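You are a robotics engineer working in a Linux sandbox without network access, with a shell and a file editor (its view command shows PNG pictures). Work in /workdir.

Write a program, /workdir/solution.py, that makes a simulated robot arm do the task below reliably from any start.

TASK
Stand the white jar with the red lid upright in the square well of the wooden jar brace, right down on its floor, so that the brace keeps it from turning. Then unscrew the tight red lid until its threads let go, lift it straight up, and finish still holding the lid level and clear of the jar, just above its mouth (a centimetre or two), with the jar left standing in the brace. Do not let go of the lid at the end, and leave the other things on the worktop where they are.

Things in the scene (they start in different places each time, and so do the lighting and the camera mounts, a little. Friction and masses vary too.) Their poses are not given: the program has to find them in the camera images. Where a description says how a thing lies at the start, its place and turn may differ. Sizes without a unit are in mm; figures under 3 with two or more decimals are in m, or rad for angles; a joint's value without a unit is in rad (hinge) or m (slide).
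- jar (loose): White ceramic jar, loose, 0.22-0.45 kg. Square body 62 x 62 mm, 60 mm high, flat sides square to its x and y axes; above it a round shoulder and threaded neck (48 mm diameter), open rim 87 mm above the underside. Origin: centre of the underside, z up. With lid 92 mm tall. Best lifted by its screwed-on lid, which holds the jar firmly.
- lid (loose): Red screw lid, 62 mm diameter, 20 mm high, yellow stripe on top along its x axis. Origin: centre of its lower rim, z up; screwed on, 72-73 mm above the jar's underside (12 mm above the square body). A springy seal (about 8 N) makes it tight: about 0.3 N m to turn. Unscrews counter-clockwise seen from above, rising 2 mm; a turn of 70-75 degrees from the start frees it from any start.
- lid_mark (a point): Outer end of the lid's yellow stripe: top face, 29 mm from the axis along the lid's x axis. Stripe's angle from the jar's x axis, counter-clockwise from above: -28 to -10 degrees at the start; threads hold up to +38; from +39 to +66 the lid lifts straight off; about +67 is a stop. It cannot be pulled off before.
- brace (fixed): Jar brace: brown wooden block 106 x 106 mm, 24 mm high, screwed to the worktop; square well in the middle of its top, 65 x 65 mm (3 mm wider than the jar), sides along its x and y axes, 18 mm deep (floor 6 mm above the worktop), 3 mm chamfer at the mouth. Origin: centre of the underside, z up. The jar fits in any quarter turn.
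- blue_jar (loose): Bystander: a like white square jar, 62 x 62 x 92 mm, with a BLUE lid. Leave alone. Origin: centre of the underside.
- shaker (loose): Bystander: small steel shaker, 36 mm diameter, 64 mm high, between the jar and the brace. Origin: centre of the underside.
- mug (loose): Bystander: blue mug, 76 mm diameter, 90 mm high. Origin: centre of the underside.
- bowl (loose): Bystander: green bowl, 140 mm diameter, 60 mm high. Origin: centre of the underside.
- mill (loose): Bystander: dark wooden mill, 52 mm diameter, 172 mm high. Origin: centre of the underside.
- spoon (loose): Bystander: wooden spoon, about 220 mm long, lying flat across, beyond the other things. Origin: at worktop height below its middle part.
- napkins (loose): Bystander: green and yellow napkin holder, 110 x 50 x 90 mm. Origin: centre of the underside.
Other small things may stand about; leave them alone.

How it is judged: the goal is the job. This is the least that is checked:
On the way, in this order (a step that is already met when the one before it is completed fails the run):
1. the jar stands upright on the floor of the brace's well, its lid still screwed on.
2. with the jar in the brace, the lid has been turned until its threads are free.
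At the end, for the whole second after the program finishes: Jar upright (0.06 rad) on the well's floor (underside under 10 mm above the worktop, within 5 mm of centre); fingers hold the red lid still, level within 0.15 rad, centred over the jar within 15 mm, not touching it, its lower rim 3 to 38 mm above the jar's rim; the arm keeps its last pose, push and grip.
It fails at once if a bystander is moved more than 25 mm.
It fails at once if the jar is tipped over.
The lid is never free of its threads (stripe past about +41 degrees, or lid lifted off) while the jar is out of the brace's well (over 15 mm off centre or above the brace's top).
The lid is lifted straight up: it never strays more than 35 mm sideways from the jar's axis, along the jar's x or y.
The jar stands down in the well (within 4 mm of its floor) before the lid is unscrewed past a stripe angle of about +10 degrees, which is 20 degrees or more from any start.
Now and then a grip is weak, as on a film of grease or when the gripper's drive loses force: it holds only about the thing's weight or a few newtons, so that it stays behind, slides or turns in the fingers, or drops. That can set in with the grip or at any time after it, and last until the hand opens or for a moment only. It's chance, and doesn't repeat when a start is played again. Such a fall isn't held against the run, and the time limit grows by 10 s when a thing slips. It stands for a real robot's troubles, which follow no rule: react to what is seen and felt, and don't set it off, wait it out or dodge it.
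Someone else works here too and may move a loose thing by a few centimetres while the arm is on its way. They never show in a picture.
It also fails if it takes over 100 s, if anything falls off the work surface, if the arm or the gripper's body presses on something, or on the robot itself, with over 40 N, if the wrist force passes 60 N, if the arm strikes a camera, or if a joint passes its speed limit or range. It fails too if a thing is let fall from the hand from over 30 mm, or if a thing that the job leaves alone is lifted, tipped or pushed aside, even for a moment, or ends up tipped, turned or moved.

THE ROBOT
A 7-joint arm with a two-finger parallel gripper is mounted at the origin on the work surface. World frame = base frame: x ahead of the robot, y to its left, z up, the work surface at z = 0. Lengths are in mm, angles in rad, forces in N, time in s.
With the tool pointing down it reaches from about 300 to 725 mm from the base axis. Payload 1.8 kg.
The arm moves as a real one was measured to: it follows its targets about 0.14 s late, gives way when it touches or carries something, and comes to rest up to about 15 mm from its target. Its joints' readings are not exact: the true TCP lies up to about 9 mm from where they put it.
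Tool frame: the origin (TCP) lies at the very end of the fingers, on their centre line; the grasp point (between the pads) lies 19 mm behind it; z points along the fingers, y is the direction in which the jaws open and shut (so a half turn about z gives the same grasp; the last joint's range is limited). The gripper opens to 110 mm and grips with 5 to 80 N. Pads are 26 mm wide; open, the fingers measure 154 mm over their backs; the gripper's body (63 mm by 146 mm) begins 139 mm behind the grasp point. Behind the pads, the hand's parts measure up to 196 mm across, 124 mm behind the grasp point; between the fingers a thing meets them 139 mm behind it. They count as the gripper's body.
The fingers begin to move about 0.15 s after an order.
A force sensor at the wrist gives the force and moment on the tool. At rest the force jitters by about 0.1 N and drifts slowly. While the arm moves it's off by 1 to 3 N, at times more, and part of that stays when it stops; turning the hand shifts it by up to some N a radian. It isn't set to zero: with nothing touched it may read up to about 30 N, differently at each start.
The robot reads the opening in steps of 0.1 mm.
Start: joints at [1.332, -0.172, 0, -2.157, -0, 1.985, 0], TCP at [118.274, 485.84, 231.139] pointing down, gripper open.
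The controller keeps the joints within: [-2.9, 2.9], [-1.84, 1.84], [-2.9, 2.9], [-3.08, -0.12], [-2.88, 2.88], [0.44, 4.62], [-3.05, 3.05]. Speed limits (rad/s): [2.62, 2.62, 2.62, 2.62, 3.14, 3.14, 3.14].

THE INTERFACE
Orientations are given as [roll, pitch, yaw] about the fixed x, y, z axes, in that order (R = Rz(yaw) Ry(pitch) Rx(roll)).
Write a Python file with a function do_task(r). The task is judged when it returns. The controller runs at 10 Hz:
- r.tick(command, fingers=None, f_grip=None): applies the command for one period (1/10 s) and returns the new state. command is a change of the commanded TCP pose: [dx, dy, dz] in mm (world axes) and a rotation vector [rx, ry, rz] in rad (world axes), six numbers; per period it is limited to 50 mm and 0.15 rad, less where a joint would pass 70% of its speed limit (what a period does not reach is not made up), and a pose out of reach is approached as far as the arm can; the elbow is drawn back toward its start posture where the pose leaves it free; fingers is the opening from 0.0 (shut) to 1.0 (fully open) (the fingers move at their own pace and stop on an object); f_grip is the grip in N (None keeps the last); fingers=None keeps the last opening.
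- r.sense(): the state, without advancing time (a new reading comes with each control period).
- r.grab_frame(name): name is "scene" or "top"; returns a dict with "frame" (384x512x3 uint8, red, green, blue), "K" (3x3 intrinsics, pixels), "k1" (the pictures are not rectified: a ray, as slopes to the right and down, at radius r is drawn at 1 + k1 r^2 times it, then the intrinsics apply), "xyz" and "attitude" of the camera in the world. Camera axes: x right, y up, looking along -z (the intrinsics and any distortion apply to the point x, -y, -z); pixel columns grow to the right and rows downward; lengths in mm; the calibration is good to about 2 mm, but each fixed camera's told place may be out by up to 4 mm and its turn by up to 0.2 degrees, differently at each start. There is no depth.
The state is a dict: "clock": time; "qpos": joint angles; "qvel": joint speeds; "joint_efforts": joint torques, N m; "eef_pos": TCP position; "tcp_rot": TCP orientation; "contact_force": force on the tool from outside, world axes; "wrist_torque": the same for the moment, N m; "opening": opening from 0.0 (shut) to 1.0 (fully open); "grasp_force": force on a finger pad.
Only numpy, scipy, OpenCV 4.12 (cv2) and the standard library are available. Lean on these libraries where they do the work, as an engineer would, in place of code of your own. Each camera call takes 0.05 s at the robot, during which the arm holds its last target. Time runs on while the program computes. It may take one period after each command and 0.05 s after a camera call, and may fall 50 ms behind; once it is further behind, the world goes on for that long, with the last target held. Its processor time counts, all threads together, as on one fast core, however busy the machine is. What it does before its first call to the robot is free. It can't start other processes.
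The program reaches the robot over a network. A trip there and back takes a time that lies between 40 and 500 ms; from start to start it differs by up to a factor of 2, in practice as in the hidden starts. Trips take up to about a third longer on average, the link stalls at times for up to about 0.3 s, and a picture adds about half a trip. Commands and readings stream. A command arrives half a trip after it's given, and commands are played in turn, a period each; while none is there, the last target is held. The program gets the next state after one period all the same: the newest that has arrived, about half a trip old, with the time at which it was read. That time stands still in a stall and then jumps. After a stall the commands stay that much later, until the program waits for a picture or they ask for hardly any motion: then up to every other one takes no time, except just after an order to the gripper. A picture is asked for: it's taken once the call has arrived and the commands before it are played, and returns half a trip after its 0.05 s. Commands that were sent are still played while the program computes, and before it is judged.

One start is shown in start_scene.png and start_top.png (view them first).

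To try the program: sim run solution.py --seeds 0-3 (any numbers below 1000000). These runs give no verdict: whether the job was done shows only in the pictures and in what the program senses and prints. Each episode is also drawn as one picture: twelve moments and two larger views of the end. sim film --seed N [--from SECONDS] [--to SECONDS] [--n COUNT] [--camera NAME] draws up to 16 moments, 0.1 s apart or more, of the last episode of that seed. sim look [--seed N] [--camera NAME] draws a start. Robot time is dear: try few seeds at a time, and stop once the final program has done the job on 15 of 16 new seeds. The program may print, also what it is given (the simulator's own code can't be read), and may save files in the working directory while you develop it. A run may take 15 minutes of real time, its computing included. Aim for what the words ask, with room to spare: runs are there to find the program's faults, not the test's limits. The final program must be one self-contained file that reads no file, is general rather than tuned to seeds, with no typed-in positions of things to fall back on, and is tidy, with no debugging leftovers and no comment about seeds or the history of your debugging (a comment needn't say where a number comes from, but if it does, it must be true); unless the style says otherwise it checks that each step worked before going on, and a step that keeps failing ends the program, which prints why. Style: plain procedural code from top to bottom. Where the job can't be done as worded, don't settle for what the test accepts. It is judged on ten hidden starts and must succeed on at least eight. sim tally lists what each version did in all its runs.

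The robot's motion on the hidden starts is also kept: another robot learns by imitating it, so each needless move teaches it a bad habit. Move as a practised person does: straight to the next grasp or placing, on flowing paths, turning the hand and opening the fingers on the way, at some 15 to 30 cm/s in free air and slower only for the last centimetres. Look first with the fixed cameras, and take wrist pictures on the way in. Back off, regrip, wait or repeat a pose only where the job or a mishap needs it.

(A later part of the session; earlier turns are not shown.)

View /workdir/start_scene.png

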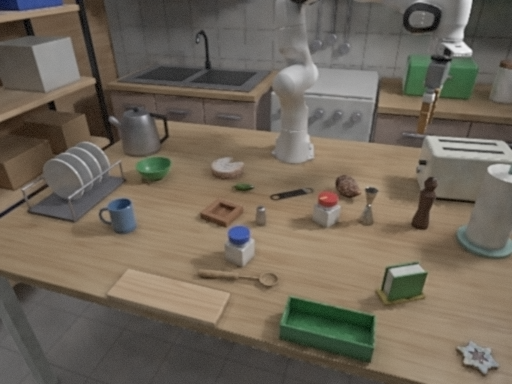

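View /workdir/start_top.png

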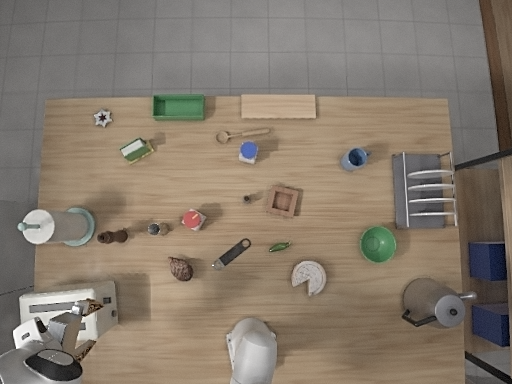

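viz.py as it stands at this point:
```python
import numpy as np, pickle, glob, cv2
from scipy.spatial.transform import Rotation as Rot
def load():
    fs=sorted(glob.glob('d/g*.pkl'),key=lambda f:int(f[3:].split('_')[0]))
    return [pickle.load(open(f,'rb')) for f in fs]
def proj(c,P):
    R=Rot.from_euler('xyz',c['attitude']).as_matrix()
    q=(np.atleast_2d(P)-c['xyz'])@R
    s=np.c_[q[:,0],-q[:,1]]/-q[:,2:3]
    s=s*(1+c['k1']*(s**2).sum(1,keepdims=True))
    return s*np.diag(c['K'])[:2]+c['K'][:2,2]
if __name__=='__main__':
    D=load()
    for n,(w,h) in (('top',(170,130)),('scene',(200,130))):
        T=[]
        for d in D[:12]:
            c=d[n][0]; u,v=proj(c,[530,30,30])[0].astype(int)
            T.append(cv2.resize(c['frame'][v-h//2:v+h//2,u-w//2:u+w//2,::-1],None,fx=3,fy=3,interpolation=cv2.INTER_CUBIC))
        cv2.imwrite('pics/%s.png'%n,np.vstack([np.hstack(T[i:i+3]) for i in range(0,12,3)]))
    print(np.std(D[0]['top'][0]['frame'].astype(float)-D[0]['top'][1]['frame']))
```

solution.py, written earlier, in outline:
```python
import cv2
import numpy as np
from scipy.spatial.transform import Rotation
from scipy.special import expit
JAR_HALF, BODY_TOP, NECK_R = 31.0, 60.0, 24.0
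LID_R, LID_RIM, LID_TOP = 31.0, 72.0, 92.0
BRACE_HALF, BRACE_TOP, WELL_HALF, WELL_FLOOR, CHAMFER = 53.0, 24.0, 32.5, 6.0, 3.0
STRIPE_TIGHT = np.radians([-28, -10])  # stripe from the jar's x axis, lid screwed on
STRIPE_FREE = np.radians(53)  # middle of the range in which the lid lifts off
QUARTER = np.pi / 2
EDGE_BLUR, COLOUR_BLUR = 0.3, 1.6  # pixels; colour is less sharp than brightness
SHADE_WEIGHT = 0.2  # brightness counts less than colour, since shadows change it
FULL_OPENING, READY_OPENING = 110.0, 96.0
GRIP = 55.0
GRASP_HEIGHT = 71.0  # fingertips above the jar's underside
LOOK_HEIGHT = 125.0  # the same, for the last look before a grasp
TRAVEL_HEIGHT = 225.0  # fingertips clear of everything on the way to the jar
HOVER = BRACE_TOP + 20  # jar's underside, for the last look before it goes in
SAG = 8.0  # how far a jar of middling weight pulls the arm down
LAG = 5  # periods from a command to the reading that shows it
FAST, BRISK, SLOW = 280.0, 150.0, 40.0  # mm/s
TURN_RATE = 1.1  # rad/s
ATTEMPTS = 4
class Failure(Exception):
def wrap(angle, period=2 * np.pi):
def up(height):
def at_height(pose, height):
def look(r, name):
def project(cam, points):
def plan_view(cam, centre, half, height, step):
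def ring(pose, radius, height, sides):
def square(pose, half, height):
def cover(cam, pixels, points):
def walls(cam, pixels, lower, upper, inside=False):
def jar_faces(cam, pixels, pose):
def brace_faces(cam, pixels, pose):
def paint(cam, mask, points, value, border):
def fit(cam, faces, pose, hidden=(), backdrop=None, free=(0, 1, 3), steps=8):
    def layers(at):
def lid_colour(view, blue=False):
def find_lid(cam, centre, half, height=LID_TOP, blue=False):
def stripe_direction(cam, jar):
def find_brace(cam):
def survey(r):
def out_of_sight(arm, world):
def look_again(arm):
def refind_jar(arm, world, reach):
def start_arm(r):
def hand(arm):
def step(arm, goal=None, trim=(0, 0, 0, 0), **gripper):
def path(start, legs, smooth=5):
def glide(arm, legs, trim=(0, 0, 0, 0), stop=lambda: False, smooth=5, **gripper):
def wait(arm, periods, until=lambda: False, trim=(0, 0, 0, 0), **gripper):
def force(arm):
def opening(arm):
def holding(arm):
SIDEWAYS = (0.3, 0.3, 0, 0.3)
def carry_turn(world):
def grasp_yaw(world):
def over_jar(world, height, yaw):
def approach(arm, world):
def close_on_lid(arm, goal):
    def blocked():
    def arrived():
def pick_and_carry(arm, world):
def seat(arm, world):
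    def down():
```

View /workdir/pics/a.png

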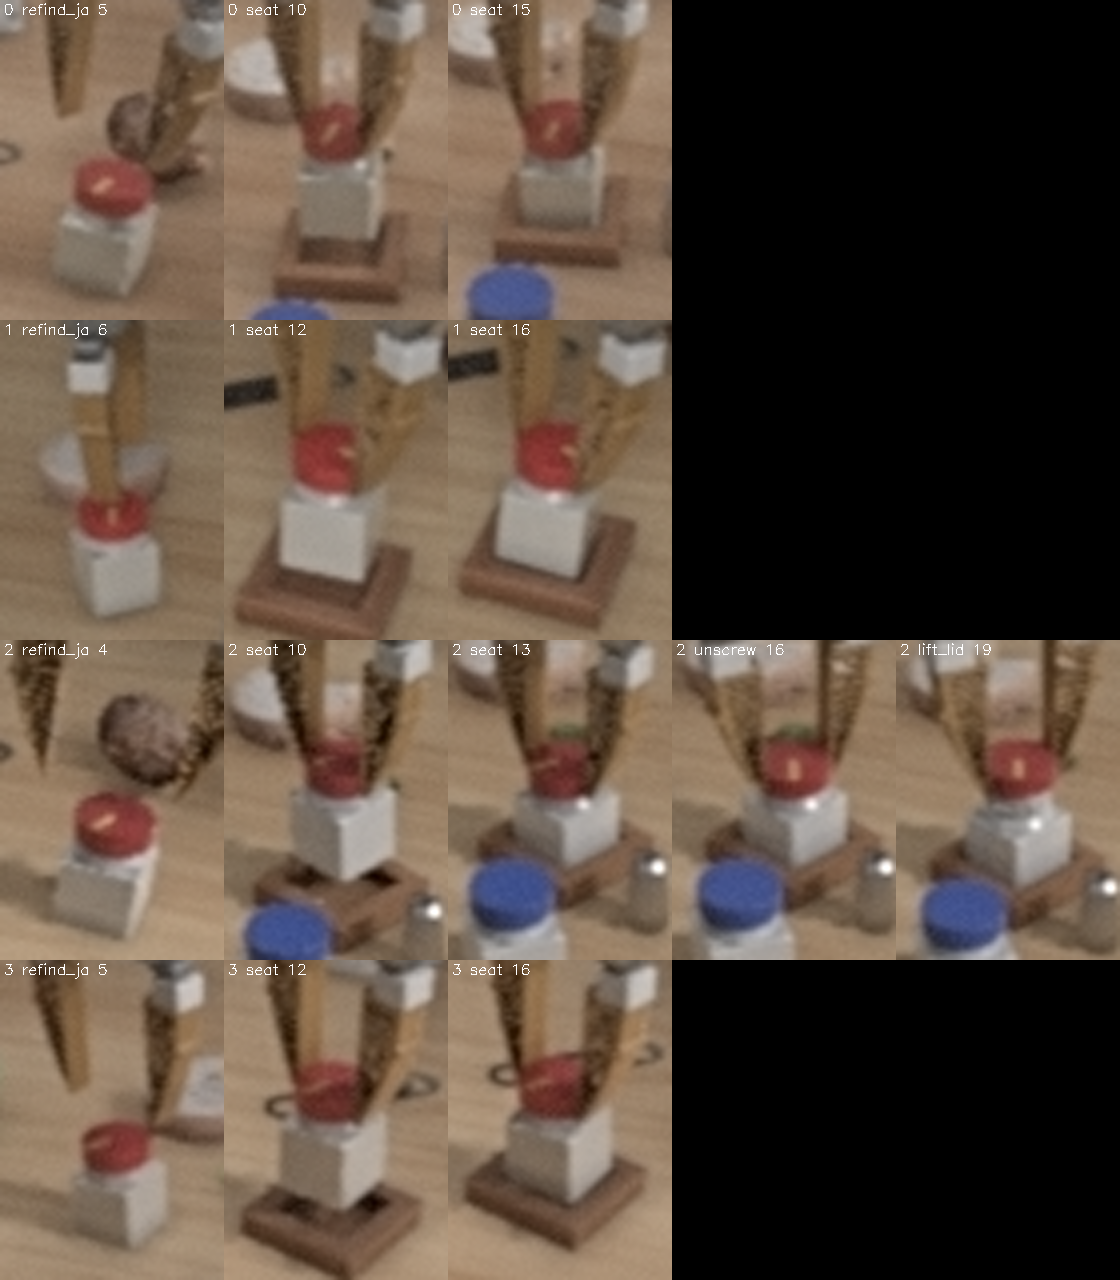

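```bash
cd /workdir; cat > v8.py <<'E'
import pickle,sys,numpy as np,cv2,solution
from solution import *
from viz import load
np.set_printoptions(precision=1,suppress=True,linewidth=200)
class Fake:
    def __init__(s,c): s.c=c
    def grab_frame(s,n): return s.c[n] if n in s.c else s.c
dg=np.array([1,1,1,57.3])
def lidhull(p,z=55): return np.r_[ring(p,45,z+22,12),ring(p,45,100,12)]
E=[]
for d in load():
    w=survey(Fake({'top':d['top'][0],'scene':d['scene'][0]}))
    t,s=w['top'],w['scene']
    jt,_=fit(t,jar_faces,w['jar']+w['to_arm'],steps=15);bt,_=fit(t,brace_faces,w['brace']+w['to_arm'],steps=15)
    bs,_=fit(s,brace_faces,w['brace'],w['hidden'],steps=15)
    a,_=fit(s,jar_faces,w['jar'],w['hidden'],steps=15); b,_=fit(s,jar_faces,w['jar'],w['hidden']+[lidhull(w['jar'])],steps=15)
    E.append(np.r_[(a-jt-(bs-bt))*dg,(b-jt-(bs-bt))*dg,(a-w['jar'])*dg,(bs-w['brace'])*dg,(bt[:2]-jt[:2])/100]);print(E[-1])
E=np.array(E);print(E.mean(0),'\n',E.std(0))
for sd in range(4):
    L,P=pickle.load(open('d/s%s.pkl'%sd,'rb'))
    w=survey(Fake({'top':P[0][2],'scene':P[1][2]}))
    z0=[s['eef_pos'][2] for t,c,s in L if t=='pick_and_carry'][0]
    for tag,n,f,st in P[3:6]:
        c=look(Fake(f),0); h=out_of_sight({'state':st},w)
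        p=w['brace']+up(st['eef_pos'][2]-z0 if tag=='seat' else 8)
        if p[2]<15: h=h+[np.r_[square(w['brace'],53,24),square(w['brace'],53,0)]]
        a,e=fit(c,jar_faces,p,h,w['scene'],steps=15); b,e2=fit(c,jar_faces,a,h+[lidhull(a)],w['scene'],steps=15)
        sd_=stripe_direction(c,a)
        print(sd,tag,'%.1f'%p[2],(a-p)*dg,(b-p)*dg,'%.2f %.2f'%(e,e2),st['eef_pos'],sd_ and np.degrees(wrap(sd_-w['brace'][3],QUARTER)))
E
OMP_NUM_THREADS=1 python3 v8.py
```

```text
[ 0.   0.8  0.  -8.   3.5  0.8  0.  -8.1 -0.9 -0.1  0.  -1.8 -0.8 -0.3  0.   2.3  0.3 -3.2]
[-0.5 -0.1  0.  -2.5  0.5 -1.1  0.  -1.1 -0.1  0.3  0.  -1.1 -0.1  0.   0.  -0.   0.7  3.2]
[ -4.   -3.1   0.   -2.3 -11.7  -3.7   0.   -3.4  -0.5  -0.1   0.   -1.    0.2   0.2   0.   -0.2   0.6  -3. ]
[-2.9 -0.5  0.  -1.1 -5.7 -1.9  0.  -0.7  0.5 -0.   0.  -0.1  0.3  0.   0.   0.1  1.8  3.1]
[-1.8 -3.1  0.   1.2 -5.3 -4.7  0.   0.6 -0.2 -0.3  0.   0.3  0.3  0.5  0.  -0.6 -0.2  5.8]
[ -1.9  -0.1   0.   -4.4  -1.1   3.4   0.  -11.2  -0.1  -0.    0.   -1.5   0.4  -0.1   0.    0.5   0.   -3.7]
[-1.3 -2.8  0.  -1.6 -4.1 -3.8  0.  -1.7 -0.3  0.1  0.  -0.7 -0.2  0.3  0.   0.2  0.6  2. ]
[-4.7 -0.8  0.  -0.6 -6.4 -1.   0.  -0.5 -1.  -0.2  0.  -0.3  0.2  0.1  0.   0.1 -0.5 -3. ]
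[-1.6 -2.1  0.  -1.4 -4.7 -3.3  0.  -1.7 -0.5 -0.3  0.  -0.3  0.   0.1  0.   0.3  0.6  4.1]
[ 3.1 -1.1  0.   3.5 -4.6 -2.8  0.   4.9  0.3  0.   0.   1.2 -0.1  0.   0.  -0.   0.8 -4. ]
[-1.  -0.7  0.  -1.6 -3.8 -1.   0.  -1.5  0.4 -0.   0.  -0.7  0.  -0.2  0.   0.2 -2.2 -4.4]
[-1.6 -2.1  0.  -1.4 -6.1 -2.9  0.  -2.  -0.1 -0.   0.  -0.6  0.   0.2  0.  -0.2 -0.2 -1.8]
[-4.   0.3  0.  -3.  -6.2 -0.7  0.  -3.2  0.1  0.   0.  -1.4  0.  -0.   0.  -0.7  0.3  4.2]
[-4.1 -2.2  0.  -1.  -7.2 -3.7  0.  -3.3 -0.4 -0.3  0.  -0.6  0.1  0.   0.  -0.   0.   2.7]
[-2.3 -0.2  0.  -1.5 -5.4 -1.7  0.  -1.6 -0.2 -0.1  0.   0.7  0.1 -0.2  0.   0.4  0.6  3. ]
[ -2.6  -5.4   0.   -1.8 -10.8  -5.3   0.   -0.9   0.1   0.1   0.   -0.4   0.    0.1   0.   -0.2   0.9  -5.8]
[-1.9 -1.5  0.  -1.7 -5.  -2.1  0.  -2.2 -0.2 -0.1  0.  -0.5  0.   0.1  0.   0.1  0.3 -0.1] 
 [1.8 1.6 0.  2.3 3.6 2.1 0.  3.4 0.4 0.2 0.  0.8 0.3 0.2 0.  0.6 0.8 3.7]
0 seat 45.7 [-3.4 -2.   0.  -2.4] [-3.7 -1.5  0.  -3.4] 0.16 0.15 [492.5 -63.4 118.9] -26.035489539808303
0 seat 21.8 [ 1.   0.7  0.  -1.2] [-10.   -2.2   0.   -3. ] 0.26 0.25 [503.6 -58.9  95. ] -16.055061886752455
1 seat 41.0 [-6.6 -0.3  0.   2.7] [-6.8  0.1  0.   2.1] 0.08 0.07 [587.  182.3 113.9] 14.374500772276784
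1 seat 22.2 [-4.  -2.6  0.   0.4] [-4.3 -3.2  0.   1.3] 0.10 0.09 [592.8 184.2  95.1] -2.7467782068374524
2 seat 44.2 [-7.1 -1.8  0.  -0.5] [-8.6 -2.2  0.  -0.2] 0.11 0.09 [500.4 -58.7 117.3] -39.89049920134751
2 seat 6.1 [-2.2  1.   0.   2.9] [-2.2  1.   0.   2.9] 0.09 1.00 [509.3 -56.7  79.3] -40.73081706269312
2 unscrew 8.0 [ 0.7  0.6  0.  -0.8] [ 0.7  0.6  0.  -0.8] 0.12 1.00 [511.5 -59.4  81.2] -43.404518344392415
3 seat 43.7 [-3.3 -4.1  0.  -0.2] [-3.3 -4.   0.  -0.5] 0.13 0.11 [515.2 101.9 114.5] -40.409832995593746
3 seat 20.2 [-4.3 -0.4  0.  -1.7] [-5.9 -0.2  0.  -2.6] 0.19 0.18 [519.3 104.   91. ] -33.095004357329586
```

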